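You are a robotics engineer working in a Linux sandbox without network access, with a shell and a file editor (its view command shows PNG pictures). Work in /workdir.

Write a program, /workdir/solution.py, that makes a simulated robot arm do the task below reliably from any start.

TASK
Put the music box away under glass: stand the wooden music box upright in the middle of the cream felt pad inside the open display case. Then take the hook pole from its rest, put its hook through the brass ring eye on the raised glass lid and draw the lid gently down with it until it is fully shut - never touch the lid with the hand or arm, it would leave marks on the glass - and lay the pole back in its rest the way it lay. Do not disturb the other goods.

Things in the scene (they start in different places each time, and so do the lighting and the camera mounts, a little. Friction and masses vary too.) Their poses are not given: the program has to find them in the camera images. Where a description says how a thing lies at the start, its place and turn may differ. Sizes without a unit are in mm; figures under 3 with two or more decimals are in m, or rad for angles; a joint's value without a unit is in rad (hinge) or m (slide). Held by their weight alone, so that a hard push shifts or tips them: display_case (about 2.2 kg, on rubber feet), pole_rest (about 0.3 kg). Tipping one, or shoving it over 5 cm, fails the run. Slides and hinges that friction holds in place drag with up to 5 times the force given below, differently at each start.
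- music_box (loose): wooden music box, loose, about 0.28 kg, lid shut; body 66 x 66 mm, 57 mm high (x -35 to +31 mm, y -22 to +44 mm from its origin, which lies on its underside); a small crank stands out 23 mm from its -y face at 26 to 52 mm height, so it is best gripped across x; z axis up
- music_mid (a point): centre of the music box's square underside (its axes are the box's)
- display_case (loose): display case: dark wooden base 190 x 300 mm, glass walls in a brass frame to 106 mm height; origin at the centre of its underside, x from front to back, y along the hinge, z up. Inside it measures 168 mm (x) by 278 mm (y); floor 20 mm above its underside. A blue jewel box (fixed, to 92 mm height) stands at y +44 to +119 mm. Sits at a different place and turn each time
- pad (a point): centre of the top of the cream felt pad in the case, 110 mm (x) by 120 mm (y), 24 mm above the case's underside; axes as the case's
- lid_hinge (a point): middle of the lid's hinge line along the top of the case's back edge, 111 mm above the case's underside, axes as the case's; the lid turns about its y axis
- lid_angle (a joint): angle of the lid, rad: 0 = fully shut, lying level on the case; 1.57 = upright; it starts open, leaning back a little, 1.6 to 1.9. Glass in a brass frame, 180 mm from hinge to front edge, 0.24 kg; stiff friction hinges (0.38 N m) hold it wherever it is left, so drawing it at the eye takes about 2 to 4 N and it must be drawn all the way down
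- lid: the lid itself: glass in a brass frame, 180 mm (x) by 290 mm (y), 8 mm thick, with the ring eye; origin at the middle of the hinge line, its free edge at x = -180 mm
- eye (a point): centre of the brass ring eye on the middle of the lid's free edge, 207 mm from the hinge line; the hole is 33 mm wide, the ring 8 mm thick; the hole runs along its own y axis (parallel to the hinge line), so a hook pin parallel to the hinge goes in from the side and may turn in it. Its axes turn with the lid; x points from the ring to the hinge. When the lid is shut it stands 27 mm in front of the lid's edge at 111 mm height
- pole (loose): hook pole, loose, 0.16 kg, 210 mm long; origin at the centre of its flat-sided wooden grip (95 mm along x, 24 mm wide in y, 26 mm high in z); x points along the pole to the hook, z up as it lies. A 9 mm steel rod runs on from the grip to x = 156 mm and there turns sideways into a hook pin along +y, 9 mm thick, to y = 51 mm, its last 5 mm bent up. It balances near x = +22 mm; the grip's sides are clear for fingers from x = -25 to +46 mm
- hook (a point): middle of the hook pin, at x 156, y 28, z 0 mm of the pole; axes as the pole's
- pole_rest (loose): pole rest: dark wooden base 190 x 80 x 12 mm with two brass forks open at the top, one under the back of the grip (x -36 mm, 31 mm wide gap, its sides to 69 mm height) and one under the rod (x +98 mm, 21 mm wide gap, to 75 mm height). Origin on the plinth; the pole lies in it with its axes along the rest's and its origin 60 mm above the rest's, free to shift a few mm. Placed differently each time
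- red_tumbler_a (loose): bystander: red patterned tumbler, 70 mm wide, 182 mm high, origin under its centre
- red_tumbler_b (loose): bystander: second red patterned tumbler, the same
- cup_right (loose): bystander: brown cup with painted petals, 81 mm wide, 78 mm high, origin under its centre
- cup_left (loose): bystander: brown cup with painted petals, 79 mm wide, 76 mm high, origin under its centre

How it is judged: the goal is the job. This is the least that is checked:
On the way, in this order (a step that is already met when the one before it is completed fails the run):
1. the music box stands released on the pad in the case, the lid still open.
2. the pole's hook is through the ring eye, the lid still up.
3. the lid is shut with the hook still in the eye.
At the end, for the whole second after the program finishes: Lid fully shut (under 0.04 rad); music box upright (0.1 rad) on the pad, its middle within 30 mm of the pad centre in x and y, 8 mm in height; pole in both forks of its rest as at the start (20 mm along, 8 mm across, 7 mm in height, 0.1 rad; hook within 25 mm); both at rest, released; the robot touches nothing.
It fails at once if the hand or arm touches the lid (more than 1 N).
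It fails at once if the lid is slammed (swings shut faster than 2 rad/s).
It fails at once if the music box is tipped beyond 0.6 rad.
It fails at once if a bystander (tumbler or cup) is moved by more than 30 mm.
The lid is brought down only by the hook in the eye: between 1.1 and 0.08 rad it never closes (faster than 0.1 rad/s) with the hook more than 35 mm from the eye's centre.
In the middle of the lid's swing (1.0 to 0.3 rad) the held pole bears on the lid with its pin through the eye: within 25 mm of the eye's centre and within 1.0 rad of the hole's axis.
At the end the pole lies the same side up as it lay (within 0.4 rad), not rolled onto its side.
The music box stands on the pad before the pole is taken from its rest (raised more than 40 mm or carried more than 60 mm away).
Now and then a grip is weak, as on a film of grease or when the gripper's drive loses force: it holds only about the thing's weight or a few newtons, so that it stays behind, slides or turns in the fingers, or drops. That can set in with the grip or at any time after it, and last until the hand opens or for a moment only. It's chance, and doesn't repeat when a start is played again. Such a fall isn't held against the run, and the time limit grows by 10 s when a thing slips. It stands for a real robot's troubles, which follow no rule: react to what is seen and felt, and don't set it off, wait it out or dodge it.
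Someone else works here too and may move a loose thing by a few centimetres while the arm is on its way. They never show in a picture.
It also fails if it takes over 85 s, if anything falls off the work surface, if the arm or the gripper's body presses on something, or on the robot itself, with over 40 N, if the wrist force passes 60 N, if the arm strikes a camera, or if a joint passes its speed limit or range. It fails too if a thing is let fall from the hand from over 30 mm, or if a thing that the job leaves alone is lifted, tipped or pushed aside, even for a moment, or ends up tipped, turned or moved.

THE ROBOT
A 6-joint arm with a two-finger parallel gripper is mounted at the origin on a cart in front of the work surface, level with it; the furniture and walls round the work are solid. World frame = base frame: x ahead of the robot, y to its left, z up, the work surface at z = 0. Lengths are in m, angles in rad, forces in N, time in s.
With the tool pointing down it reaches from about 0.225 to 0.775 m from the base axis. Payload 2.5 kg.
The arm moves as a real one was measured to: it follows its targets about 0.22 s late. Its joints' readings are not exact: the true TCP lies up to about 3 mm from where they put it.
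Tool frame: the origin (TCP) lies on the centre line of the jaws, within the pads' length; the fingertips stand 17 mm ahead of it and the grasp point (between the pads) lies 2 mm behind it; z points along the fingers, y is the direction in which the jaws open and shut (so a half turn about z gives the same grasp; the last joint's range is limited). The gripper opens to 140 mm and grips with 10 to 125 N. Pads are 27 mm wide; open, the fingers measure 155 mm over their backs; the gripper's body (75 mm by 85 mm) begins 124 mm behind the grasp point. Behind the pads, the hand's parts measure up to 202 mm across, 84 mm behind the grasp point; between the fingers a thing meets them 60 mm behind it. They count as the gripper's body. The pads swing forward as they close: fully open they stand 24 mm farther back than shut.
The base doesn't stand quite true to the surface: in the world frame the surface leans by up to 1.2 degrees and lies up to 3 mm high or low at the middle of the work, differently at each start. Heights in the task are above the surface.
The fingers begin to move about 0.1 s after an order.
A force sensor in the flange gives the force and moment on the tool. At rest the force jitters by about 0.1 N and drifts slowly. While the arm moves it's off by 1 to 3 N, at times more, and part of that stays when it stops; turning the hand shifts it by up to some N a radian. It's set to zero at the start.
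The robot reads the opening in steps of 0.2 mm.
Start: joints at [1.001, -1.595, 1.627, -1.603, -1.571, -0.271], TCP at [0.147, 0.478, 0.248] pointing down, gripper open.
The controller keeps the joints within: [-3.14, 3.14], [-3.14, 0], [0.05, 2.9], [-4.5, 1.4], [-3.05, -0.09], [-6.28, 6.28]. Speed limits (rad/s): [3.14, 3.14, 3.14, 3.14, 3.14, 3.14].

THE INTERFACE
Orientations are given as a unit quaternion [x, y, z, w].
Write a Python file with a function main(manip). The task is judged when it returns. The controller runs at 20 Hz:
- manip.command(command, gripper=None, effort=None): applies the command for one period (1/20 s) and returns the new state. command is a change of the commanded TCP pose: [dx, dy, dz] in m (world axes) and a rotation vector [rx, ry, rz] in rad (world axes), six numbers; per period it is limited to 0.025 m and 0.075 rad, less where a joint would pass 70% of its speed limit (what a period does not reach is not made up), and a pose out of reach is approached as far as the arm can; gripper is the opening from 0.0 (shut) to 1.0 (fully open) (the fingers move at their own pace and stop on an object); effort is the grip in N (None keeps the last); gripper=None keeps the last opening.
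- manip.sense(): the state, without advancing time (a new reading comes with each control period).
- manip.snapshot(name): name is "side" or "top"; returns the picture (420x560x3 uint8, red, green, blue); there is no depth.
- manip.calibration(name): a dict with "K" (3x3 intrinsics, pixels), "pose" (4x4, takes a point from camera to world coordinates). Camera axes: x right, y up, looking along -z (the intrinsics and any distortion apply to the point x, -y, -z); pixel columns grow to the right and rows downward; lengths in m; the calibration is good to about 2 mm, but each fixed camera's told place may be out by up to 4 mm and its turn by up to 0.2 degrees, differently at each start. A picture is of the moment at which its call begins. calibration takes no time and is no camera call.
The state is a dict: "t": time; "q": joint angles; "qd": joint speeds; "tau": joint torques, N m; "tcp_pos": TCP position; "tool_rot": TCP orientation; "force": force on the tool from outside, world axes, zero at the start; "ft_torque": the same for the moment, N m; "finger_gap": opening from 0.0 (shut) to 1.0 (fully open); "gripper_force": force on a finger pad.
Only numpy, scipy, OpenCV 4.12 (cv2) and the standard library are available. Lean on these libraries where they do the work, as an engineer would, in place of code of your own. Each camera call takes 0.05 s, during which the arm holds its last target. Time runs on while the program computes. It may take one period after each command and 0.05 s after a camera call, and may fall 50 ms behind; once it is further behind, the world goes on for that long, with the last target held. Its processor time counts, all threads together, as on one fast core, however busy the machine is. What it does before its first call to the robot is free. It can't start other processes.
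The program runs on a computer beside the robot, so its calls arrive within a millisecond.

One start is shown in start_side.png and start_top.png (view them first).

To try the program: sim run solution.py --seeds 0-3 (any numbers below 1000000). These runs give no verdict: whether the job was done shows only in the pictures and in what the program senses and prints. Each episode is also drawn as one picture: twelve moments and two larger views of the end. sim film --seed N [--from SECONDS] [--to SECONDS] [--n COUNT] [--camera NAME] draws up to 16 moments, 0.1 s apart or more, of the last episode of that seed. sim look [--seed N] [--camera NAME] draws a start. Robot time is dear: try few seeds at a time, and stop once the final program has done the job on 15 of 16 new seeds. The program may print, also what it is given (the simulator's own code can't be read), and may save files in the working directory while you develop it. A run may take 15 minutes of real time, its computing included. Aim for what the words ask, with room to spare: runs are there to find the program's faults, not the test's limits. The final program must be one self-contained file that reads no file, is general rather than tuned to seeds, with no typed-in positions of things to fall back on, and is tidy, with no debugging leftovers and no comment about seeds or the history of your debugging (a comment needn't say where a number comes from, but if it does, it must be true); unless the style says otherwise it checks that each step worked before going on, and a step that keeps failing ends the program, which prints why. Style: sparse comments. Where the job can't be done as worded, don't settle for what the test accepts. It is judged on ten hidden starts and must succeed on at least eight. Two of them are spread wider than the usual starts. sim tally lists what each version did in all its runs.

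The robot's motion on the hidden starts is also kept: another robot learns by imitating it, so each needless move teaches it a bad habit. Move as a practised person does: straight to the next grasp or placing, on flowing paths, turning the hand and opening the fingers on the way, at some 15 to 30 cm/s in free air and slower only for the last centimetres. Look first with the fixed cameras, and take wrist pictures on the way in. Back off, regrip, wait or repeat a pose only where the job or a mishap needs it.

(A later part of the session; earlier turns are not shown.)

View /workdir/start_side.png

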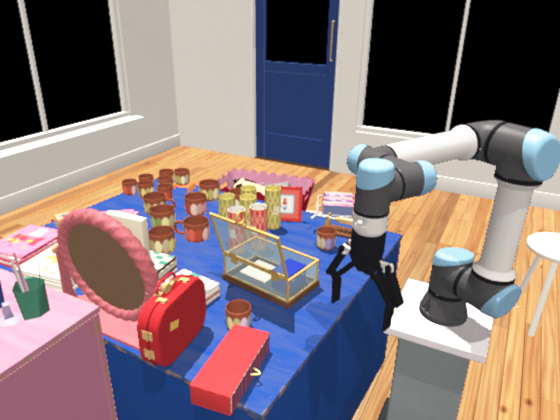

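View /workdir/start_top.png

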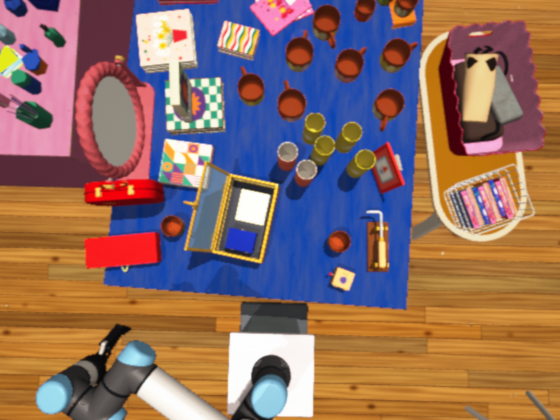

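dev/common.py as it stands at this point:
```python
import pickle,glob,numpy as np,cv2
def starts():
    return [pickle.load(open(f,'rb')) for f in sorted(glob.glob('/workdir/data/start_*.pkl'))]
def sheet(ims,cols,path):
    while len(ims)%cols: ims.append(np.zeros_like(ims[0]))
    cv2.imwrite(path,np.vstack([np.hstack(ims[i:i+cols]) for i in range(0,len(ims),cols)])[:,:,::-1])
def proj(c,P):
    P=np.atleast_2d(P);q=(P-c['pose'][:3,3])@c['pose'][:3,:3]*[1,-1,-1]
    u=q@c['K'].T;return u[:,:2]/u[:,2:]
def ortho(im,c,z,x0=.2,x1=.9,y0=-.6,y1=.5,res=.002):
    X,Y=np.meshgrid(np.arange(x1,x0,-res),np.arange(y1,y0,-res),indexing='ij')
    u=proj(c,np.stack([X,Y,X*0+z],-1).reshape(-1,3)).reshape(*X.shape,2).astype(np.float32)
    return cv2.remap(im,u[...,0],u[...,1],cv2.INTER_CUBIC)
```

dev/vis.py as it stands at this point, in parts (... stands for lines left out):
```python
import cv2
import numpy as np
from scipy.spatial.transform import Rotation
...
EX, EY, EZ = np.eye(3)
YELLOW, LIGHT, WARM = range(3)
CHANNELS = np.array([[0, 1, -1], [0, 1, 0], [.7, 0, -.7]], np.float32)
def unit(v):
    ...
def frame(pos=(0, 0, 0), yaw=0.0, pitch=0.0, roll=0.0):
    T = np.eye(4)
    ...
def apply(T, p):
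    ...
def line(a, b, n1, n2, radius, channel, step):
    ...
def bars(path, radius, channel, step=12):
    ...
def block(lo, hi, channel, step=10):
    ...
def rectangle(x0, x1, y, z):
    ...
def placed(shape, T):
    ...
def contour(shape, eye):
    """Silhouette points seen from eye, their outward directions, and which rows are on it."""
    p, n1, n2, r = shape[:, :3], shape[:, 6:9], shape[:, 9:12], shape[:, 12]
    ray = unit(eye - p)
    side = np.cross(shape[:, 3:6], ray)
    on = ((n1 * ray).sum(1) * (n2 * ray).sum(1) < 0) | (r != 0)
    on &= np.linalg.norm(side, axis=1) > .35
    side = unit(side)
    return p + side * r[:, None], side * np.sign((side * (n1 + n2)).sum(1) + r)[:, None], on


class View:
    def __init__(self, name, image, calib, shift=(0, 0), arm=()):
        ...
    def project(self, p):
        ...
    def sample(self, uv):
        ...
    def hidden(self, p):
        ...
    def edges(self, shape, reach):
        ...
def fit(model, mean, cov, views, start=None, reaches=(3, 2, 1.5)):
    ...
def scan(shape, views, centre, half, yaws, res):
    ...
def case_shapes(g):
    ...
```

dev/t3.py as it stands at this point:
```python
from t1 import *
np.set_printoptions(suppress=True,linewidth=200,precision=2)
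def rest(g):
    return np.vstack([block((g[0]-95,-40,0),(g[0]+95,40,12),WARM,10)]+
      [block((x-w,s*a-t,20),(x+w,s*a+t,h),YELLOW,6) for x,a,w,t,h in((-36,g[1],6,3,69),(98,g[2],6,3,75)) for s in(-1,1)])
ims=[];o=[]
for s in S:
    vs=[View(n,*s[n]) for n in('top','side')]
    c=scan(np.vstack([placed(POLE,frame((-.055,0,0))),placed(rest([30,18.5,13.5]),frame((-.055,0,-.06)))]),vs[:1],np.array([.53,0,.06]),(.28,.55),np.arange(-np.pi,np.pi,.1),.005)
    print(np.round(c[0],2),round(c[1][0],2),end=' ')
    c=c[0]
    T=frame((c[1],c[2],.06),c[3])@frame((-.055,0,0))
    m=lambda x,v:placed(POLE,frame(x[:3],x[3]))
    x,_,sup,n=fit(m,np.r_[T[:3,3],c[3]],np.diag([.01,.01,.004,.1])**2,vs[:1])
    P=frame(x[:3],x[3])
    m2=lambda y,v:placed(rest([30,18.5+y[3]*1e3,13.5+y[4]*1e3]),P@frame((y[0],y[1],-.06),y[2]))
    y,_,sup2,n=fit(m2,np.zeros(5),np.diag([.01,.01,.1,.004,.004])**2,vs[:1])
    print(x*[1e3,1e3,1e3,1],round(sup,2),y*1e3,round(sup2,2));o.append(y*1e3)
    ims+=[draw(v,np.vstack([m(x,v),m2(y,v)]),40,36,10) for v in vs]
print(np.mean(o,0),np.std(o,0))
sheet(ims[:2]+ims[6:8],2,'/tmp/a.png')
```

```bash
cd /workdir; cat > solution.py <<'E'
"""Put the music box in the display case and draw the lid shut with the hook pole."""
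import itertools

import cv2
import numpy as np
from scipy.ndimage import convolve1d
from scipy.spatial import cKDTree
from scipy.spatial.transform import Rotation

cv2.setNumThreads(1)
EX, EY, EZ = np.eye(3)
CAMERAS = ("top", "side")
DT, LEAD = 0.05, 0.1
FAST, NEAR, SLOW, CREEP, TURN = 0.28, 0.14, 0.06, 0.02, 1.0
STROKE, BOX_WIDTH, GRIP_WIDTH = 0.14, 0.066, 0.024
PAD, HINGE = np.array([-0.010, -0.050, 0.024]), np.array([0.090, 0, 0.111])
EYE_RADIUS, EYE_PLAY, HOOK_X = 0.207, 0.012, 0.156
RING_IN, RING_OUT = 0.025, 0.085  # the ring's place along the pole's y, hooked and clear
WORK_CENTRE, WORK_HALF = np.array([0.52, 0.0]), np.array([0.32, 0.58])


class Failure(Exception):
    pass


# ---------------------------------------------------------------- geometry

def unit(v):
    return v / (np.linalg.norm(v, axis=-1, keepdims=True) + 1e-12)


def wrap(angle, period=2 * np.pi):
    return (angle + period / 2) % period - period / 2


def frame(pos=(0, 0, 0), yaw=0.0, pitch=0.0, roll=0.0):
    T = np.eye(4)
    T[:3, :3] = cv2.Rodrigues(yaw * EZ)[0] @ cv2.Rodrigues(pitch * EY)[0] @ cv2.Rodrigues(roll * EX)[0]
    T[:3, 3] = pos
    return T


def apply(T, p):
    return np.asarray(p) @ T[:3, :3].T + T[:3, 3]


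def raised(T, height):
    return frame(height * EZ) @ T


def heading(T):
    return np.arctan2(-T[0, 1], T[1, 1])


def coords(poses):
    """Rows of position, unwrapped yaw, pitch and roll."""
    poses = np.array(poses)
    angles = Rotation.from_matrix(poses[:, :3, :3]).as_euler("ZYX")
    return np.c_[poses[:, :3, 3], np.unwrap(angles, axis=0)]


def difference(a, b):
    return np.r_[a[:3, 3] - b[:3, 3], Rotation.from_matrix(a[:3, :3] @ b[:3, :3].T).as_rotvec()]


def links(q):
    """Joint frames of the arm, base first."""
    table = zip(q, (.1625, 0, 0, .1333, .0997, .0996), (0, -.425, -.3922, 0, 0, 0), (1, 0, 0, 1, -1, 0))
    out = [frame(yaw=np.pi)]
    for angle, d, a, twist in table:
        out.append(out[-1] @ frame(d * EZ, angle) @ frame(a * EX, roll=twist * np.pi / 2))
    return np.array(out)


def beads(a, b, radius, count):
    return np.c_[np.linspace(a, b, count), np.full(count, radius)]


def carried(T, spheres):
    return np.c_[apply(T, spheres[:, :3]), spheres[:, 3]]


def hand_spheres(gap):
    """The hand frame is the tool frame turned over, so that its z points up the wrist."""
    tip = .024 * (gap / STROKE) ** 2.4 - .0255
    parts = [beads(.155 * EZ, .235 * EZ, .045, 3), beads(.29 * EZ, .34 * EZ, .055, 2)]
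    for s in (-1, 1):
        parts.append(beads((0, s * (gap / 2 + .015), tip + .08), (0, s * .052, .145), .018, 4))
        for x in (-.007, .007):
            y = s * (gap / 2 + .006)
            parts.append(beads((x, y, tip + .007), (x, y, tip + .055), .008, 4))
    return np.vstack(parts)


def arm_spheres(q):
    f = links(q)
    p, out = f[:, :3, 3], f[1, :3, 2]
    return np.vstack([beads(p[1] + .138 * out, p[2] + .138 * out, .065, 9), beads(p[2], p[3], .058, 10),
                      beads(p[3], p[4], .06, 4), beads(p[4], p[5], .06, 3),
                      beads(p[5] - .04 * f[5, :3, 2], p[5], .052, 2)])


BOX_SPHERES = np.array([(x, y, z, .018) for x in (-.02, .02) for y in (-.02, .02) for z in (.016, .041)]
                       + [(0, -.044, .039, .014)])
POLE_SPHERES = np.vstack([beads(-.035 * EX, .05 * EX, .015, 5), beads(.07 * EX, HOOK_X * EX, .007, 6),
                          beads((HOOK_X, .017, 0), (HOOK_X, .05, 0), .007, 3)])

# ---------------------------------------------------------------- shapes
# A shape is a table of outline samples, given in mm: point, tangent, normals of the two faces
# that meet there, signed radius (round bars only), and the channel in which the thing is brighter.

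YELLOW, LIGHT, WARM = range(3)
CHANNELS = np.array([[0, 1, -1], [0, 1, 0], [.7, 0, -.7]], np.float32)


def line(a, b, n1, n2, radius, channel, step):
    a, b = np.array(a) / 1000, np.array(b) / 1000
    n = max(1, round(np.linalg.norm(b - a) * 1000 / step))
    points = a + np.outer((np.arange(n) + .5) / n, b - a)
    return np.c_[points, np.tile(np.r_[unit(b - a), n1, n2, radius / 1000, channel], (n, 1))]


def bars(path, radius, channel, step):
    return np.vstack([line(a, b, 0 * EZ, 0 * EZ, r, channel, step)
                      for a, b in zip(path, path[1:]) for r in (radius, -radius)])


def block(lo, hi, channel, step):
    rows, ends, axes = [], {-1: lo, 1: hi}, np.eye(3)
    for i, sj, sk in itertools.product(range(3), ends, ends):
        j, k = (i + 1) % 3, (i + 2) % 3
        a = axes[j] * ends[sj][j] + axes[k] * ends[sk][k]
        if hi[i] - lo[i] > 15:
            rows.append(line(a + axes[i] * lo[i], a + axes[i] * hi[i], sj * axes[j], sk * axes[k], 0, channel, step))
    return np.vstack(rows)


def dark_spot(radius, z):
    rim = [np.array([radius * np.cos(a), radius * np.sin(a), z]) for a in np.linspace(0, 2 * np.pi, 13)]
    return np.vstack([line(a, b, EZ, -EZ - .05 * unit((a + b) * [1, 1, 0]), 0, LIGHT, 20)
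                      for a, b in zip(rim, rim[1:])])


def placed(shape, T):
    out = shape.copy()
    out[:, :12] = (shape[:, :12].reshape(-1, 3) @ T[:3, :3].T).reshape(-1, 12)
    out[:, :3] += T[:3, 3]
    return out


def contour(shape, eye):
    """Silhouette points seen from eye, their outward directions, and which rows are on it."""
    p, n1, n2, r = shape[:, :3], shape[:, 6:9], shape[:, 9:12], shape[:, 12]
    ray = unit(eye - p)
    side = np.cross(shape[:, 3:6], ray)
    on = ((n1 * ray).sum(1) * (n2 * ray).sum(1) < 0) | (r != 0)
    on &= np.linalg.norm(side, axis=1) > .35
    side = unit(side)
    return p + side * r[:, None], side * np.sign((side * (n1 + n2)).sum(1) + r)[:, None], on


CORNERS = [(-86, -141), (86, -141), (86, 141), (-86, 141)]
RIM = bars([(x, y, 103) for x, y in CORNERS + CORNERS[:1]], 3.5, YELLOW, 15)
CASE = np.vstack([RIM, block(1000 * PAD - (55, 60, 4), 1000 * PAD + (55, 60, 0), LIGHT, 12)]
                 + [bars([(x, y, 28), (x, y, 98)], 3.5, YELLOW, 15) for x, y in CORNERS])
LID = np.vstack([
    bars([(-12, -141, 0), (-176, -141, 0), (-176, 141, 0), (-12, 141, 0)], 4, YELLOW, 12),
    bars([(20.5 * np.cos(a) - 207, 0, 20.5 * np.sin(a)) for a in np.linspace(.6, 2 * np.pi - .6, 17)], 4, YELLOW, 12)])
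BOX = np.vstack([block((-33, -33, 0), (33, 33, 57), WARM, 7), dark_spot(11, 57)])
POLE = np.vstack([block((-47.5, -11.5, -12), (47.5, 11.5, 12), LIGHT, 7),
                  bars([(64, 0, 0), (150, 0, 0)], 4.5, LIGHT, 6), bars([(156, 6, 0), (156, 48, 0)], 4.5, LIGHT, 4)])
REST = block((-65, -40, 0), (125, 40, 12), WARM, 8)
LOADED_REST = np.vstack([REST, placed(POLE, frame(.06 * EZ))])


# ---------------------------------------------------------------- vision

class View:
    """One picture, with the hand's pose and the robot's outline at that moment."""

    def __init__(self, name, image, calib, hand, robot):
        self.name, self.image, self.hand, self.robot = name, image, hand, robot
        self.eye, self.axes = calib["pose"][:3, 3].copy(), calib["pose"][:3, :2].T
        self.matrix = calib["K"] @ (calib["pose"][:3, :3] * [1, -1, -1]).T
        self.channels = cv2.transform(image.astype(np.float32), CHANNELS)

    def project(self, p):
        u = (p - self.eye) @ self.matrix.T
        return u[..., :2] / u[..., 2:]

    def sample(self, uv, picture=None):
        return cv2.remap(self.channels if picture is None else picture, uv.astype(np.float32), None,
                         cv2.INTER_CUBIC, borderMode=cv2.BORDER_REPLICATE)

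    def hidden(self, p):
        rel = self.robot[:, :3] - self.eye
        along = unit(p - self.eye) @ rel.T
        near = (rel ** 2).sum(1) - along ** 2 < self.robot[:, 3] ** 2
        return (near & (along < np.linalg.norm(p - self.eye, axis=1)[:, None])).any(1)

    def edges(self, shape, reach):
        """Visible rows, their image normals, offset and strength of the edge by each, and the share seen."""
        p, out, on = contour(shape, self.eye)
        rows = np.flatnonzero(on & ~self.hidden(p))
        if not len(rows):
            return rows, np.zeros((0, 2)), np.zeros(0), np.zeros(0), 0.0
        p, k = p[rows], np.arange(len(rows))
        uv = self.project(p)
        normal = unit(self.project(p + 1e-3 * shape[rows, 3:6]) - uv)[:, ::-1] * [1, -1]
        normal *= np.sign((normal * (self.project(p + 1e-3 * out[rows]) - uv)).sum(1))[:, None]
        s = np.arange(-reach - 1, reach + 1.01, .5)
        profile = self.sample(uv[:, None] + normal[:, None] * s[:, None])[k, :, shape[rows, 13].astype(int)]
        fall, s = profile[:, :-2] - profile[:, 2:], s[2:-2]
        a, b, c = fall[:, :-2], fall[:, 1:-1], fall[:, 2:]
        strength = ((b >= a) & (b > c) & (b > 8)) * b / (np.abs(b) + 20)
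        best = np.argmax(strength * np.exp(-.5 * (s / reach) ** 2), 1)
        a, b, c = a[k, best], b[k, best], c[k, best]
        offset = s[best] + np.clip(.25 * (a - c) / np.minimum(a - 2 * b + c, -1e-3), -.25, .25)
        return rows, normal, offset, strength[k, best], len(rows) / on.sum()


class Fit:
    """Most likely parameters x of model(x, view) under a Gaussian prior, from the edges in the views."""

    def __init__(self, model, mean, cov, views, start=None, reaches=(3, 2, 1.5)):
        x = np.array(mean if start is None else start, float)
        prior = np.linalg.inv(cov)
        for reach in reaches:
            J, offset, strength, seen = [], [], [], []
            for view in views:
                shape = model(x, view)
                rows, normal, s, w, share = view.edges(shape, reach)
                uv = view.project(shape[rows, :3])
                moves = [view.project(model(x + 1e-4 * e, view)[rows, :3]) - uv for e in np.eye(len(x))]
                J.append((np.array(moves) * normal).sum(2).T / 1e-4)
                offset.append(s)
                strength.append(w)
                seen.append(share)
            J, offset, strength = np.vstack(J), np.concatenate(offset), np.concatenate(strength)
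            step = np.zeros(len(x))
            for scale in (reach / 2, reach / 3, .5, .5):
                weight = strength / (1 + ((offset - J @ step) / scale) ** 2)
                info = J.T @ (J * weight[:, None]) + prior
                step = np.linalg.solve(info, J.T @ (weight * offset) + prior @ (mean - x))
            x += step
        self.x, self.cov, self.seen = x, np.linalg.inv(info), np.mean(seen)
        self.support = (strength * (np.abs(offset - J @ step) < .8)).sum() / max(len(offset), 1)


def best(fits):
    return max(fits, key=lambda f: f.support * (f.seen > .25))


def scan(shape, view, centre, half, yaws, cell, count):
    """Slide a shape over a level window, matching oriented gradients; the best [x, y, z, yaw]."""
    middle = (shape[:, :3].min(0) + shape[:, :3].max(0)) / 2
    shape = placed(shape, frame(-middle))
    origin = centre + middle[2] * EZ
    size = int(np.linalg.norm(shape[:, :3], axis=1).max() * (1.2 if view.name == "top" else 1.7) / cell) + 2
    n = np.round((np.array(half) + np.linalg.norm(middle[:2]) * np.ones(2)) / cell).astype(int)
    gx, gy = [np.arange(-k - size, k + size + 1) * cell for k in n]
    grid = origin + np.stack(np.broadcast_arrays(gx[:, None], gy[None], 0.0), -1)
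    used = np.unique(shape[:, 13]).astype(int)
    flat = cv2.GaussianBlur(view.sample(view.project(grid)), (0, 0), .6)
    slope = np.stack([cv2.Sobel(flat, -1, 0, 1), cv2.Sobel(flat, -1, 1, 0)], -1)[:, :, used]
    slope /= np.linalg.norm(slope, axis=-1, keepdims=True) + 120
    slope = slope.reshape(len(gx), len(gy), -1)

    def onto(p):
        return (view.eye + (p - view.eye) * (origin[2] - view.eye[2]) / (p[:, 2:] - view.eye[2]))[:, :2]

    scores = []
    for yaw in yaws:
        turned = placed(shape, frame(origin, yaw))
        p, out, on = contour(turned, view.eye)
        p, out, xy = p[on], out[on], onto(p[on])
        normal = unit(onto(p + 1e-3 * turned[on, 3:6]) - xy)[:, ::-1] * [1, -1]
        normal *= -np.sign((normal * (onto(p + 1e-3 * out) - xy)).sum(1))[:, None]
        i, j = np.clip(np.round((xy - origin[:2]) / cell).astype(int) + size, 0, 2 * size).T
        template = np.zeros((2 * size + 1, 2 * size + 1, len(used), 2), np.float32)
        np.add.at(template, (i, j, np.searchsorted(used, shape[on, 13])), normal / on.sum())
        scores.append(cv2.matchTemplate(slope, template.reshape(*template.shape[:2], -1), cv2.TM_CCORR))
    scores, peaks = np.array(scores), []
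    for _ in range(count):
        k, i, j = np.unravel_index(scores.argmax(), scores.shape)
        T = frame(origin + np.r_[(np.array([i, j]) - n) * cell, 0], yaws[k])
        peaks.append(np.r_[apply(T, -middle), yaws[k]])
        scores[:, max(i - 3, 0):i + 4, max(j - 3, 0):j + 4] = -1
    return peaks


class Thing:
    """Something that stands on the table; x starts with its position and yaw."""
    STILL = np.array([.0015, .0015, .001, .02])
    LOOSE = np.array([.01, .01, .001, .1])

    def __init__(self, shape, x):
        self.shape, self.x = shape, np.array(x, float)

    @property
    def pose(self):
        return frame(self.x[:3], *self.x[3:6])

    def model(self, x, view):
        return placed(self.shape, frame(x[:3], x[3]))

    def fit(self, views, sigma, x=None, reaches=(3, 2, 1.5)):
        return Fit(self.model, self.x if x is None else x, np.diag(sigma) ** 2, views, reaches=reaches)

    def measure(self, views):
        """Place from above, then height from both cameras."""
        self.x = self.fit(views[:1], self.LOOSE).x
        tries = [self.x + (0, 0, dz, 0) for dz in (-.008, 0, .008)]
        fit = best(self.fit(views, np.array([.002, .002, .005, .02]), x, (2, 1.5)) for x in tries)
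        self.x = fit.x

    def track(self, view):
        """Follow it in one picture; returns whether it has been moved."""
        stay = self.fit([view], self.STILL, reaches=(2, 1.5))
        yaws = self.x[3] + np.linspace(-.3, .3, 7)
        peak = scan(self.shape, view, self.x[:3], .06, yaws, .005, 1)[0]
        if np.linalg.norm(peak[:2] - self.x[:2]) > .007 or abs(peak[3] - self.x[3]) > .15:
            moved = self.fit([view], self.LOOSE, np.r_[peak, self.x[4:]], (3, 1.5))
            if moved.seen > .4 and moved.support > max(.38, stay.support * (stay.seen > .3) + .1):
                self.x = moved.x
                return True
        if stay.seen > .5 and stay.support > .38:
            self.x = stay.x
        return False


class Case(Thing):
    """x: position, yaw, the table's two leans, and the lid's angle."""
    STILL = np.array([.0007, .0007, .0005, .004, .002, .002, .01])
    LOOSE = np.array([.01, .01, .0005, .1, .002, .002, .02])

    def model(self, x, view):
        T = frame(x[:3], *x[3:6])
        shape = np.vstack([placed(CASE, T), placed(LID, T @ frame(HINGE, pitch=x[6]))])
        if len(x) > 7:
            shape[:, :3] -= (x[7:9] if view.name == "top" else x[9:11]) @ view.axes
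        return shape

    def survey(self, views):
        """Find the case, and with it the shifts that make the two cameras agree."""
        peak = scan(RIM, views[0], np.r_[WORK_CENTRE, 0], WORK_HALF - .1, np.arange(0, np.pi, .06), .006, 1)[0]
        sigma = np.array([.02, .02, .004, .05, .012, .012, .1, .003, .003, .003, .003])
        guesses = [np.r_[peak + (0, 0, 0, flip), 0, 0, angle, 0, 0, 0, 0] for flip in (0, np.pi) for angle in (1.66, 1.82)]
        rough = best(self.fit(views[:1], sigma, x, (5, 2)) for x in guesses)
        mean = rough.x * [1, 1, 0, 1, 0, 0, 1, 0, 0, 0, 0]
        fit = Fit(self.model, mean, np.diag(sigma) ** 2, views, rough.x, (5, 3, 2, 1.5))
        if fit.support < .3:
            raise Failure("the display case is not to be seen")
        self.x = fit.x[:7]
        return {view.name: shift @ view.axes for view, shift in zip(views, fit.x[7:].reshape(2, 2))}

    def lid_angle(self, views, guesses):
        def model(x, view):
            return placed(LID, self.pose @ frame(HINGE, pitch=x[0]))
        return best(Fit(model, np.array([g]), np.array([[.1 ** 2]]), views, reaches=(3, 1.5)) for g in guesses)

    def solids(self):
        lid = self.pose @ frame(HINGE, pitch=self.x[6])
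        walls = [((-.095, -.15, 0), (-.084, .15, .106)), ((.084, -.15, 0), (.095, .15, .115)),
                 ((-.095, -.15, 0), (.095, -.139, .106)), ((-.095, .139, 0), (.095, .15, .106)),
                 ((-.06, .044, 0), (.06, .119, .092))]
        return [(self.pose, *w) for w in walls] + [(lid, (-.18, -.145, -.004), (0, .145, .004)),
                                                   (lid, (-.232, -.004, -.025), (-.18, .004, .025))]


class HeldPole:
    """x: the cameras' offset from the arm's readings (3), and the pole's x, z and pitch in the hand."""
    DRIFT = np.array([.0007, .0007, .0007, .001, .0005, .008])

    def __init__(self, hand, pole):
        self.flip = frame(yaw=np.pi * round(wrap(heading(pole) - heading(hand)) / np.pi))
        local = np.linalg.inv(hand @ self.flip) @ pole
        self.x = np.array([0, 0, 0, local[0, 3], local[2, 3], 0])
        spread = .004 * np.vstack([np.eye(3), -pole[:3, 0], -pole[:3, 2], 0 * EZ])
        self.cov = spread @ spread.T + np.diag([0, 0, 0, .0015, .002, .02]) ** 2

    def in_hand(self, x=None):
        x = self.x if x is None else x
        return self.flip @ frame(pitch=x[5]) @ frame((x[3], 0, x[4]))

    def pose(self, hand, x=None):
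        x = self.x if x is None else x
        return frame(x[:3]) @ hand @ self.in_hand(x)

    def hand_for(self, pole):
        return frame(-self.x[:3]) @ pole @ np.linalg.inv(self.in_hand())

    def model(self, x, view):
        return placed(POLE, self.pose(view.hand, x))

    def track(self, view):
        """Returns False if the pole is in view but not where it should be."""
        self.cov = self.cov + np.diag(self.DRIFT) ** 2
        fit = Fit(self.model, self.x, self.cov, [view])
        if fit.seen > .3 and fit.support > .3:
            self.x, self.cov = fit.x, fit.cov
        return fit.seen < .3 or fit.support > .3

    def search(self, views):
        """Look for the pole after it may have slid or turned in the fingers."""
        def score(x):
            found = [view.edges(self.model(x, view), 2)[3] for view in views]
            return sum(w.sum() for w in found) / (sum(map(len, found)) + 20)
        guesses = [np.r_[self.x[:3], slide, self.x[4], pitch]
                   for slide in np.arange(-.045, .06, .012) for pitch in np.arange(-1.0, 1.6, .07)]
        cov = np.diag([.0015, .0015, .0015, .01, .006, .08]) ** 2
        fit = best(Fit(self.model, x, cov, views) for x in [self.x] + sorted(guesses, key=score)[-4:])
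        if fit.support < .3:
            return False
        self.x, self.cov = fit.x, fit.cov
        return True


def clutter(views, known):
    """Points that the other goods may fill: what hides the cloth from both cameras, up to tumbler height."""
    gx, gy = [np.arange(c - h, c + h + .1, .01) for c, h in zip(WORK_CENTRE, WORK_HALF)]
    ground = np.stack(np.broadcast_arrays(gx[:, None], gy[None], 0.0), -1)

    def bare(view, z):
        r, g, b = cv2.split(view.sample(view.project(ground + z * EZ), view.image).astype(np.float32))
        return (b > 1.3 * r) & (b > 1.15 * g)

    cloth = cv2.morphologyEx(bare(views[0], 0).astype(np.uint8), cv2.MORPH_OPEN, np.ones((3, 3)))
    table = cv2.fillConvexPoly(np.zeros_like(cloth), cv2.convexHull(cv2.findNonZero(cloth)), 1)
    filled = cv2.erode(table, np.ones((5, 5))) > 0
    filled &= distance(ground.reshape(-1, 3), known).reshape(filled.shape) > .012
    points = [-EZ[None]]
    for z in np.arange(.02, .201, .02):
        filled &= ~bare(views[0], z - .015) & ~bare(views[1], z - .015)
        filled = cv2.morphologyEx(filled.astype(np.uint8), cv2.MORPH_OPEN, np.ones((2, 2)), anchor=(0, 0)) > 0 \
            if False else cv2.morphologyEx(filled.astype(np.uint8), cv2.MORPH_OPEN, np.ones((3, 3))) > 0
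        points.append(ground[filled] + z * EZ)
    return cKDTree(np.vstack(points))


def distance(points, solids):
    gaps = []
    for T, lo, hi in solids:
        local = (points - T[:3, 3]) @ T[:3, :3]
        out = np.maximum(lo - local, local - hi)
        gaps.append(np.linalg.norm(np.maximum(out, 0), axis=1) + np.minimum(out.max(1), 0))
    return np.min(gaps, 0)


# ---------------------------------------------------------------- motion

def blend(points, speeds):
    """Per period, the weights of the waypoints on a path with rounded corners; and when each is passed."""
    legs = np.diff(points, axis=0)
    times = np.maximum(np.linalg.norm(legs[:, :3], axis=1) / speeds, np.linalg.norm(legs[:, 3:], axis=1) / TURN)
    knots = np.r_[0, np.cumsum(times / DT + 1e-6)] + 4
    ticks = np.arange(int(knots[-1]) + 6)
    weights = np.stack([np.interp(ticks, knots, e) for e in np.eye(len(points))], 1)
    window = np.hanning(11)[1:-1]
    return convolve1d(weights, window / window.sum(), axis=0, mode="nearest"), knots


class Arm:
    def __init__(self, manip):
        self.manip, self.state = manip, manip.sense()
        self.target = self.hand
        self.shifts = dict.fromkeys(CAMERAS, np.zeros(3))
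        self.forces = [self.state["force"]] * 8

    @property
    def hand(self):
        T = frame(self.state["tcp_pos"])
        T[:3, :3] = Rotation.from_quat(self.state["tool_rot"]).as_matrix() * [1, -1, -1]
        return T

    @property
    def gap(self):
        return self.state["finger_gap"] * STROKE

    @property
    def jolt(self):
        """The force less its recent level, which takes out the sensor's drift."""
        return self.forces[-1] - np.mean(self.forces[-8:-4], 0)

    def look(self, name):
        self.state = self.manip.sense()
        robot = np.vstack([arm_spheres(self.state["q"]), carried(self.hand, hand_spheres(self.gap))])
        view = View(name, self.manip.snapshot(name), self.manip.calibration(name), self.hand, robot)
        view.eye += self.shifts[name]
        return view

    def look_both(self):
        return [self.look(name) for name in CAMERAS]

    def step(self, goal, gap=None, effort=None):
        """One period towards goal, inside the controller's limits so that the target stays known."""
        move = difference(goal, self.target)
        f = links(self.state["q"])[:6]
        jacobian = np.c_[np.cross(f[:, :3, 2], self.state["tcp_pos"] - f[:, :3, 3]), f[:, :3, 2]].T
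        move /= max(1, np.linalg.norm(move[:3]) / .0245, np.linalg.norm(move[3:]) / .074,
                    np.abs(np.linalg.solve(jacobian, move)).max() / .09)
        self.target = self.target.copy()
        self.target[:3, 3] += move[:3]
        self.target[:3, :3] = Rotation.from_rotvec(move[3:]).as_matrix() @ self.target[:3, :3]
        self.state = self.manip.command(move, None if gap is None else gap / STROKE, effort)
        self.forces = self.forces[-7:] + [self.state["force"]]

    def halt(self, periods=3):
        here = self.hand
        for _ in range(periods):
            self.step(here)

    def fingers(self, gap, effort=None):
        """Move the fingers and wait until they stand."""
        for i in range(24):
            before = self.gap
            self.step(self.target, gap, effort)
            if i >= 3 and abs(self.gap - before) < .0005:
                return

    def follow(self, plan, watch=None, touch=None, gap=None):
        """Run along plan(), a list of (pose, speed) that may shift as pictures come in.

        watch is (first waypoint, periods between pictures, function of a view that may give a reason
        to stop); touch is (first waypoint, direction, force). Returns the reason, or None at the end.
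        """
        start = self.target

        def waypoints():
            return coords([start] + [pose for pose, _ in plan()])

        points = wanted = waypoints()
        weights, knots = blend(points, np.array([speed for _, speed in plan()]))
        weights = weights + LEAD / DT * np.gradient(weights, axis=0)
        ticks, cameras = np.arange(len(weights)), itertools.cycle(CAMERAS)
        tick, looked, holding = 0, -np.inf, gap is None and self.state["gripper_force"] > 1
        while tick < ticks[-1] + 2:
            tick += 1
            due = watch and knots[watch[0]] - 4 <= tick < ticks[-1] - 2 and tick - looked >= watch[1]
            points = points + np.clip((wanted - points) * .4, -.003, .003)
            x = np.array([np.interp(tick + (.5 if due else 0), ticks, w) for w in weights.T]) @ points
            self.step(frame(x[:3], *x[3:]), gap)
            reason = None
            if touch and tick >= knots[touch[0]] + 2 and self.jolt @ touch[1] > touch[2]:
                reason = "touch"
            elif np.linalg.norm(self.jolt) > 18:
                reason = "bump"
            elif holding and self.gap < .012:
                reason = "lost"
            elif due:
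                reason = watch[2](self.look(next(cameras)))
                wanted, tick = waypoints(), tick + 1
                looked = tick
            if reason:
                if reason != "moved":
                    self.halt()
                return reason
        return None

    def move(self, *legs, **options):
        return self.follow(lambda: list(legs), **options)


# ---------------------------------------------------------------- the job

class Job:
    def __init__(self, manip):
        self.arm = Arm(manip)
        views = self.arm.look_both()
        self.case = Case(RIM, np.zeros(7))
        self.arm.shifts = self.case.survey(views)
        for view in views:
            view.eye += self.arm.shifts[view.name]
        self.box = self.find_box(views)
        self.rest = self.find(LOADED_REST, views, np.arange(0, 2 * np.pi, .11), "pole in its rest")
        self.pole, self.home, self.held = None, None, None
        footprint = (self.case.pose, (-.095, -.15, 0), (.095, .15, .1))
        self.clutter = clutter(views, [footprint, self.rest_solid(), self.box_solid()])

    def find(self, shape, views, yaws, name):
        thing = Thing(shape, np.zeros(4))
        peaks = scan(shape, views[0], np.r_[WORK_CENTRE, 0], WORK_HALF, yaws, .006, 4)
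        fit = best(thing.fit(views[:1], thing.LOOSE, x) for x in peaks)
        if fit.support < .4:
            raise Failure(f"the {name} is not to be seen")
        thing.x = fit.x
        thing.measure(views)
        return thing

    def find_box(self, views):
        box = self.find(BOX, views, np.arange(0, np.pi / 2, .13), "music box")
        knobs = np.array([[(x, y, .039) for x in (-.008, 0, .008) for y in (-.046, -.05, -.054)]])
        redness = []
        for quarter in range(4):
            uv = views[0].project(apply(box.pose @ frame(yaw=quarter * np.pi / 2), knobs))
            r, g, b = views[0].sample(uv, views[0].image)[0].T.astype(float)
            redness.append(((r - g) / (r + g + 40)).max())
        box.x[3] += np.argmax(redness) * np.pi / 2
        return box

    def rest_solid(self):
        return self.rest.pose, (-.065, -.04, 0), (.165, .055, .075)

    def box_solid(self):
        return self.box.pose, (-.033, -.056, 0), (.033, .033, .057)

    def clearance(self, poses, spheres):
        balls = np.array([carried(T, spheres) for T in poses])
        points = balls[..., :3].reshape(-1, 3)
        gaps = np.minimum(distance(points, self.case.solids() + [self.rest_solid()]),
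                          self.clutter.query(points, distance_upper_bound=.12)[0] - .005)
        return (gaps.reshape(balls.shape[:2]) - spheres[:, 3]).min(1)

    def route(self, leaving, arriving, gap, load=None):
        """A plan that joins the legs leaving to the legs arriving() by the shortest clear arc."""
        spheres = hand_spheres(gap) if load is None else np.vstack([hand_spheres(gap), load])
        ends = [leaving[-1][0] if leaving else self.arm.target, arriving()[0][0]]
        a, b = coords(ends)
        free = self.clearance(ends, spheres) - .003
        side = np.cross(unit(b[:3] - a[:3]), EZ)
        options = []
        for rise, swerve in itertools.product((0, .03, .06, .1, .14, .2), (0, -.06, .06)):
            vias = [a + (b - a) * share + np.r_[swerve * side, 0, 0, 0] for share in (.25, .75)]
            for via in vias:
                via[2] = max(via[2], min(a[2], b[2]) + rise)
            options.append((np.linalg.norm(np.diff([a] + vias + [b], axis=0)[:, :3], axis=1).sum(), vias))
        chosen, least = None, np.inf
        for length, vias in sorted(options, key=lambda o: o[0]):
            if length > least:
                break
            legs = leaving + [(frame(v[:3], *v[3:]), FAST) for v in vias]
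            whole = legs + arriving()
            points = coords([self.arm.target] + [pose for pose, _ in whole])
            weights, knots = blend(points, np.array([speed for _, speed in whole]))
            path = weights[int(knots[len(leaving)]):int(knots[len(legs) + 1]) + 1:2] @ points
            need = [c + .15 * np.linalg.norm(path[:, :3] - e[:3], axis=1) for c, e in zip(free, (a, b))]
            short = np.minimum(np.minimum(*need), .035) - self.clearance([frame(x[:3], *x[3:]) for x in path], spheres)
            cost = length + 10 * max(short.max(), 0) + 10 * max(.25 - np.linalg.norm(path[:, :2], axis=1).min(), 0)
            if cost < least:
                chosen, least = legs, cost
        return lambda: chosen + arriving()

    def nearest_turn(self, T):
        """The half turn, if any, that brings the pose T closest to the hand's."""
        return frame(yaw=np.pi * round(wrap(heading(T) - heading(self.arm.target)) / np.pi))

    def way_out(self):
        """Straight up until the fingers are clear of what they are among."""
        hand = self.arm.target
        inside = np.all(np.abs(apply(np.linalg.inv(self.case.pose), hand[:3, 3])[:2]) < (.1, .15))
        rise = (.15 if inside else .11) - hand[2, 3]
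        return [(raised(hand, rise), NEAR + .06)] if rise > .005 else []

    # ------------------------------------------------------------ the music box

    def box_grasp(self):
        """Opening and place of the hand, in the box's frame, that keep it clear of the neighbours."""
        options = []
        for height, gap in itertools.product((.038, .05, .06), (.104, .094, .086)):
            for shift in (0, (gap - .082) / 2, (.082 - gap) / 2):
                local = frame((shift, 0, height), np.pi / 2)
                poses = [raised(self.box.pose @ local, h) for h in (0, .02, .04)]
                options.append((self.clearance(poses, hand_spheres(gap)).min() - height / 20, gap, local))
                if options[-1][0] > .012:
                    return options[-1][1:]
        return max(options, key=lambda o: o[0])[1:]

    def pick_box(self):
        arm, box = self.arm, self.box
        for _ in range(6):
            gap, local = self.box_grasp()
            local = local @ self.nearest_turn(box.pose @ local)
            leaving = self.way_out()

            def arriving():
                grasp = box.pose @ local
                return [(raised(grasp, .085), FAST), (raised(grasp, .03), NEAR), (grasp, .1)]

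            plan = self.route(leaving, arriving, gap)
            reason = arm.follow(plan, (len(leaving) + 1, 4, lambda view: box.track(view) and "moved"),
                                (len(leaving) + 3, EZ, 7), gap)
            if reason is None:
                arm.fingers(0, 60)
                if abs(arm.gap - BOX_WIDTH) < .005:
                    return
                arm.fingers(min(arm.gap + .02, STROKE))
            print("music box not gripped:", reason or "wrong width")
            if reason != "moved":
                self.stand_back()
                box = self.box = self.find_box(arm.look_both())
        raise Failure("could not grip the music box")

    def stand_back(self):
        """Up and towards the base, out of the top camera's way."""
        hand = self.arm.target
        back = frame(np.r_[unit(hand[:2, 3]) * max(np.linalg.norm(hand[:2, 3]) - .16, .27), .24], heading(hand))
        self.arm.follow(self.route(self.way_out(), lambda: [(back, FAST)], self.arm.gap), gap=self.arm.gap)

    def place_box(self):
        arm = self.arm
        in_hand = np.linalg.inv(arm.target) @ self.box.pose
        in_hand[1, 3] = 0
        turn = self.nearest_turn(self.case.pose)

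        def arriving():
            spot = frame(apply(self.case.pose, PAD) - in_hand[2, 3] * EZ, heading(self.case.pose)) @ turn
            return [(raised(spot, .11), FAST), (raised(spot, .03), NEAR + .04), (raised(spot, .008), .08),
                    (raised(spot, -.012), CREEP)]

        leaving = [(raised(arm.target, .03), NEAR)]
        for _ in range(3):
            plan = self.route(leaving, arriving, BOX_WIDTH, carried(in_hand, BOX_SPHERES))
            reason = arm.follow(plan, (len(leaving) + 1, 8, lambda view: self.case.track(view) and "moved"),
                                (len(leaving) + 4, EZ, 3.5))
            if reason != "moved":
                break
            leaving = self.way_out()
        if reason in ("touch", None):
            arm.fingers(BOX_WIDTH + .016)
            self.box.x = np.r_[apply(arm.hand, in_hand[:3, 3]), heading(arm.hand @ in_hand)]
            return True
        print("music box not placed:", reason)
        return False

    def box_on_pad(self, view):
        """None while the view cannot tell."""
        self.box.x[2] = apply(self.case.pose, PAD)[2]
        self.box.track(view)
        fit = self.box.fit([view], np.array([.005, .005, .001, .05]))
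        if view.name != "top" or fit.seen < .8:
            return None
        off = apply(np.linalg.inv(self.case.pose), fit.x[:3]) - PAD
        return fit.support > .3 and np.abs(off[:2]).max() < .02

    # ------------------------------------------------------------ the pole

    def pick_pole(self):
        arm, rest = self.arm, self.rest
        local = frame((.024, 0, .063))
        local = local @ self.nearest_turn(rest.pose @ local)
        checks = []

        def watch(view):
            if True not in checks:
                checks.append(self.box_on_pad(view))
            return rest.track(view) and "moved"

        def arriving():
            grasp = rest.pose @ local
            return [(raised(grasp, .07), FAST), (raised(grasp, .025), NEAR), (grasp, .1)]

        for _ in range(4):
            leaving = self.way_out()
            reason = arm.follow(self.route(leaving, arriving, .07), (len(leaving) + 1, 4, watch),
                                (len(leaving) + 3, EZ, 7), .07)
            if reason is None:
                break
        print("box checks", checks, reason)
        arm.fingers(0, 125)
        self.home = frame(.06 * EZ)
        self.held = HeldPole(arm.hand, rest.pose @ self.home)
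        rest.shape = REST

    def hook_pose(self, angle, pitch, ring=RING_IN, radius=EYE_RADIUS):
        """The hand's pose that has the pin where the eye is at this lid angle."""
        pin = self.case.pose @ frame(HINGE, pitch=angle) @ frame(-radius * EX, pitch=pitch - angle)
        return self.held.hand_for(pin @ frame((-HOOK_X, -ring, 0)))

    def pole_pitch(self, angle):
        return np.interp(angle, (0, 1.6), (.45, -.33))

    def pole_load(self):
        return carried(self.held.in_hand(), POLE_SPHERES)

    def hook_in(self):
        arm, case = self.arm, self.case

        def arriving():
            angle = case.x[6]
            pose = [raised(self.hook_pose(angle, self.pole_pitch(angle), ring), -.002) for ring in (RING_OUT, RING_IN)]
            return [(frame(.015 * EZ - .06 * case.pose[:3, 0]) @ pose[0], FAST), (pose[0], .09), (pose[1], SLOW)]

        def watch(view):
            moved = case.track(view)
            self.held.track(view)
            return moved and "moved"

        leaving = [(raised(arm.target, .035), .1)]
        reason = arm.follow(self.route(leaving, arriving, GRIP_WIDTH, self.pole_load()), (1, 4, watch),
                            (5, -case.pose[:3, 1], 4))
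        print("hook in:", reason)

    def draw_lid(self):
        arm, case = self.arm, self.case
        play = EYE_PLAY / EYE_RADIUS
        angles = np.linspace(case.x[6], .03 - play, 16)[1:]
        speeds = np.r_[SLOW, .09, np.full(12, .13), .07]

        def plan():
            legs = [(self.hook_pose(a, self.pole_pitch(a + play), radius=EYE_RADIUS - .002), v) for a, v in zip(angles, speeds)]
            return legs + [(self.hook_pose(-play - .05, self.pole_pitch(0), radius=EYE_RADIUS - .002), CREEP)]

        def watch(view):
            self.held.track(view)

        reason = arm.follow(plan, (0, 4, watch), (len(angles), EZ, 5))
        fit = case.lid_angle(arm.look_both(), (0, .06))
        print("lid:", reason, fit.x, fit.support)
        case.x[6] = fit.x[0]

    def lay_pole(self):
        arm, rest, angle = self.arm, self.rest, self.case.x[6]
        leaving = [(raised(self.hook_pose(angle, self.pole_pitch(angle), ring), -.002), speed)
                   for ring, speed in ((RING_IN, .04), (RING_OUT - .005, .09))]

        def arriving():
            spot = self.held.hand_for(rest.pose @ self.home)
            return [(raised(spot, .06), FAST), (raised(spot, .025), .08), (raised(spot, .005), .05), (raised(spot, -.008), CREEP)]

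        def watch(view):
            self.held.track(view)
            return rest.track(view) and "moved"

        reason = arm.follow(self.route(leaving, arriving, GRIP_WIDTH, self.pole_load()), (3, 4, watch), (6, EZ, 3))
        print("lay:", reason, difference(self.held.pose(arm.hand), rest.pose @ self.home))
        arm.fingers(.05)
        arm.move((raised(arm.target, .07), NEAR), gap=.05)

    def run(self):
        self.pick_box()
        self.place_box()
        self.pick_pole()
        self.hook_in()
        self.draw_lid()
        self.lay_pole()


def main(manip):
    try:
        Job(manip).run()
        print("done")
    except Failure as reason:
        print("stopped:", reason)
E
python3 - <<'E'
s=open('/workdir/solution.py').read()
s=s.replace('''np.ones((2, 2)), anchor=(0, 0)) > 0 \\
            if False else cv2.morphologyEx(filled.astype(np.uint8), cv2.MORPH_OPEN, np.ones((3, 3))) > 0''','np.ones((3, 3))) > 0')
open('/workdir/solution.py','w').write(s)
E
cat > dev/off.py <<'E'
from common import *
import sys,time;sys.path.insert(0,'/workdir')
import solution as S
np.set_printoptions(suppress=True,linewidth=200,precision=2)
class M:
    def __init__(s,d): s.d=d
    def sense(s): return s.d['s']
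    def snapshot(s,n): return s.d[n][0]
    def calibration(s,n): return s.d[n][1]
if __name__=='__main__':
  ims=[]
  for i,d in enumerate(starts()):
    t=time.time();j=S.Job(M(d));t=time.time()-t
    g,l=j.box_grasp()
    print(i,round(t,2),j.case.x*[1e3,1e3,1e3,1,57,57,1],j.box.x*[1e3,1e3,1e3,1],j.rest.x*[1e3,1e3,1e3,1],g,l[:3,3]*1e3,j.clearance([j.box.pose@l],S.hand_spheres(g))*1e3)
    im=ortho(*d['top'],.03)
    px=lambda p:(int((.5-p[1])/.002),int((.9-p[0])/.002))
    for p in j.clutter.data[1:]: cv2.circle(im,px(p),1,(int(p[2]*1250),255-int(p[2]*1250),0),-1)
    cv2.line(im,px(j.box.x),px(S.apply(j.box.pose,[0,-.04,0])),(0,0,0),2)
    cv2.line(im,px(j.rest.x),px(S.apply(j.rest.pose,[.15,0,0])),(0,255,255),1)
    ims.append(im)
  sheet(ims[:12],3,'/tmp/a.png');sheet(ims[12:24],3,'/tmp/b.png')
E
cd dev; OMP_NUM_THREADS=1 python3 off.py
```

View /tmp/a.png

```text
0 0.75 [555.14 163.53   2.77   1.43   0.32   0.92   1.69] [478.33 -19.94   4.72   3.12] [ 502.9  -195.81    3.42    0.03] 0.104 [ 0.  0. 38.] [71.68]
1 0.7 [493.18 144.83  -0.09   1.11  -0.57   0.47   1.85] [ 374.41 -177.95    7.16    1.67] [ 558.31 -320.53   -7.3     0.01] 0.104 [ 0.  0. 38.] [102.17]
2 0.69 [476.25 164.66   0.9    1.3   -0.43  -0.95   1.63] [ 541.24 -161.34    0.72    0.42] [ 538.49 -277.02    2.49    0.12] 0.104 [ 0.  0. 38.] [27.27]
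3 0.7 [627.87 104.75  -1.12   1.13  -0.47   0.15   1.77] [481.42 -23.46  -4.82   1.8 ] [ 566.85 -313.36   -9.44    6.17] 0.104 [-11.   0.  38.] [20.1]
4 0.69 [569.21  96.34   2.45   1.2   -0.59   0.55   1.6 ] [ 406.9  -163.73   -4.08    0.9 ] [ 551.95 -233.67   -2.68    6.05] 0.104 [ 0.  0. 38.] [59.71]
5 0.71 [507.05 181.83   0.17   1.13   0.38   0.64   1.78] [ 457.59 -129.4     0.06    3.23] [ 558.13 -239.06   -1.48    0.18] 0.104 [ 0.  0. 38.] [50.7]
6 0.68 [542.53 128.14   3.52   1.23   0.01   0.68   1.9 ] [ 420.46 -102.54    2.58    1.71] [ 524.38 -197.4     1.08    0.1 ] 0.094 [ 6.  0. 38.] [12.51]
7 0.67 [544.81 104.18   3.36   1.18  -0.61  -0.13   1.68] [ 474.16 -180.38   -3.68    6.02] [ 509.48 -402.9    -3.84    0.14] 0.104 [ 0.  0. 38.] [128.8]
8 0.67 [526.2  117.46   3.45   1.37   0.13   0.42   1.87] [ 542.28 -179.53    4.74    5.02] [ 538.29 -308.58    4.45    6.09] 0.104 [-11.   0.  38.] [19.67]
9 0.68 [499.66 187.01  -4.01   1.37   0.04   0.81   1.83] [458.87  -7.24  -4.89   4.28] [ 599.06 -276.48   -6.51    6.05] 0.104 [ 0.  0. 38.] [20.33]
10 0.66 [494.06 101.2    1.56   1.15  -0.02   1.02   1.75] [ 396.17 -169.32    1.49    3.26] [ 491.31 -314.43   -3.36    6.24] 0.104 [ 0.  0. 38.] [80.42]
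11 0.69 [489.41  18.96   0.36   1.11   0.36  -0.37   1.64] [ 357.96 -238.23    7.5     2.43] [ 524.65 -226.84    1.63    0.23] 0.104 [ 0.  0. 38.] [52.07]
12 0.69 [643.03  85.89   1.1    1.16   0.39  -0.68   1.7 ] [471.28 -53.59  -0.67   4.54] [ 535.46 -328.05    3.83    0.19] 0.104 [ 0.  0. 38.] [18.58]
13 0.67 [562.18 116.15   2.     1.19   0.16   0.79   1.62] [438.26 -28.84   1.18   0.44] [ 567.74 -349.36   -2.06    0.2 ] 0.104 [ 0.  0. 38.] [19.01]
14 0.69 [489.05 202.58  -0.4    1.4    0.29  -0.62   1.79] [504.13   4.64   2.45   1.55] [ 499.5  -356.11    3.3    -0.02] 0.104 [ 0.  0. 38.] [13.95]
15 0.69 [501.08  89.94  -0.62   1.12  -0.41   0.37   1.76] [ 399.43 -184.16   -4.77    3.93] [ 510.54 -291.95   -5.64    6.25] 0.104 [ 0.  0. 38.] [75.67]
16 0.66 [585.93 159.74   2.15   1.22   0.38  -0.04   1.79] [486.55 -42.71   3.95   2.22] [ 507.47 -324.92    6.33    6.05] 0.104 [ 0.  0. 38.] [75.88]
17 0.65 [605.42 141.15   6.57   1.23  -0.48   0.15   1.66] [582.44 -78.04   2.61   4.78] [ 503.83 -273.12    1.72    0.12] 0.104 [ 0.  0. 38.] [38.79]
18 0.66 [506.21 118.06   0.05   1.13  -0.28  -0.6    1.88] [ 535.48 -105.23   -2.25    2.65] [ 531.45 -256.44   -0.38   -0.02] 0.104 [ 0.  0. 38.] [53.44]
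19 0.71 [561.4  174.95   1.78   1.12  -0.52  -0.28   1.69] [451.73 -42.55  -2.75   6.01] [ 573.57 -277.72   -1.88    6.18] 0.104 [ 0.  0. 38.] [117.65]
20 0.69 [585.79  29.76   3.48   1.29   0.44  -0.78   1.72] [ 375.07 -201.01   -6.49    1.02] [ 450.84 -344.72    7.08    0.09] 0.104 [ 0.  0. 38.] [39.88]
21 0.71 [599.88  91.81   0.71   1.13   0.63   0.74   1.8 ] [475.48 -77.23   2.43   6.27] [ 525.17 -200.41    2.97    0.23] 0.104 [ 0.  0. 38.] [47.62]
22 0.65 [482.52 201.88  -0.36   1.24   0.38   0.44   1.63] [451.36  -3.78  -1.58   5.46] [ 534.89 -328.64   -0.12    6.25] 0.104 [ 0.  0. 38.] [60.83]
23 0.69 [562.28  80.28   0.17   1.14   0.38  -0.43   1.8 ] [ 528.75 -104.38   -1.24    2.44] [ 590.78 -259.5     2.21    0.1 ] 0.104 [ 0.  0. 38.] [44.82]
```

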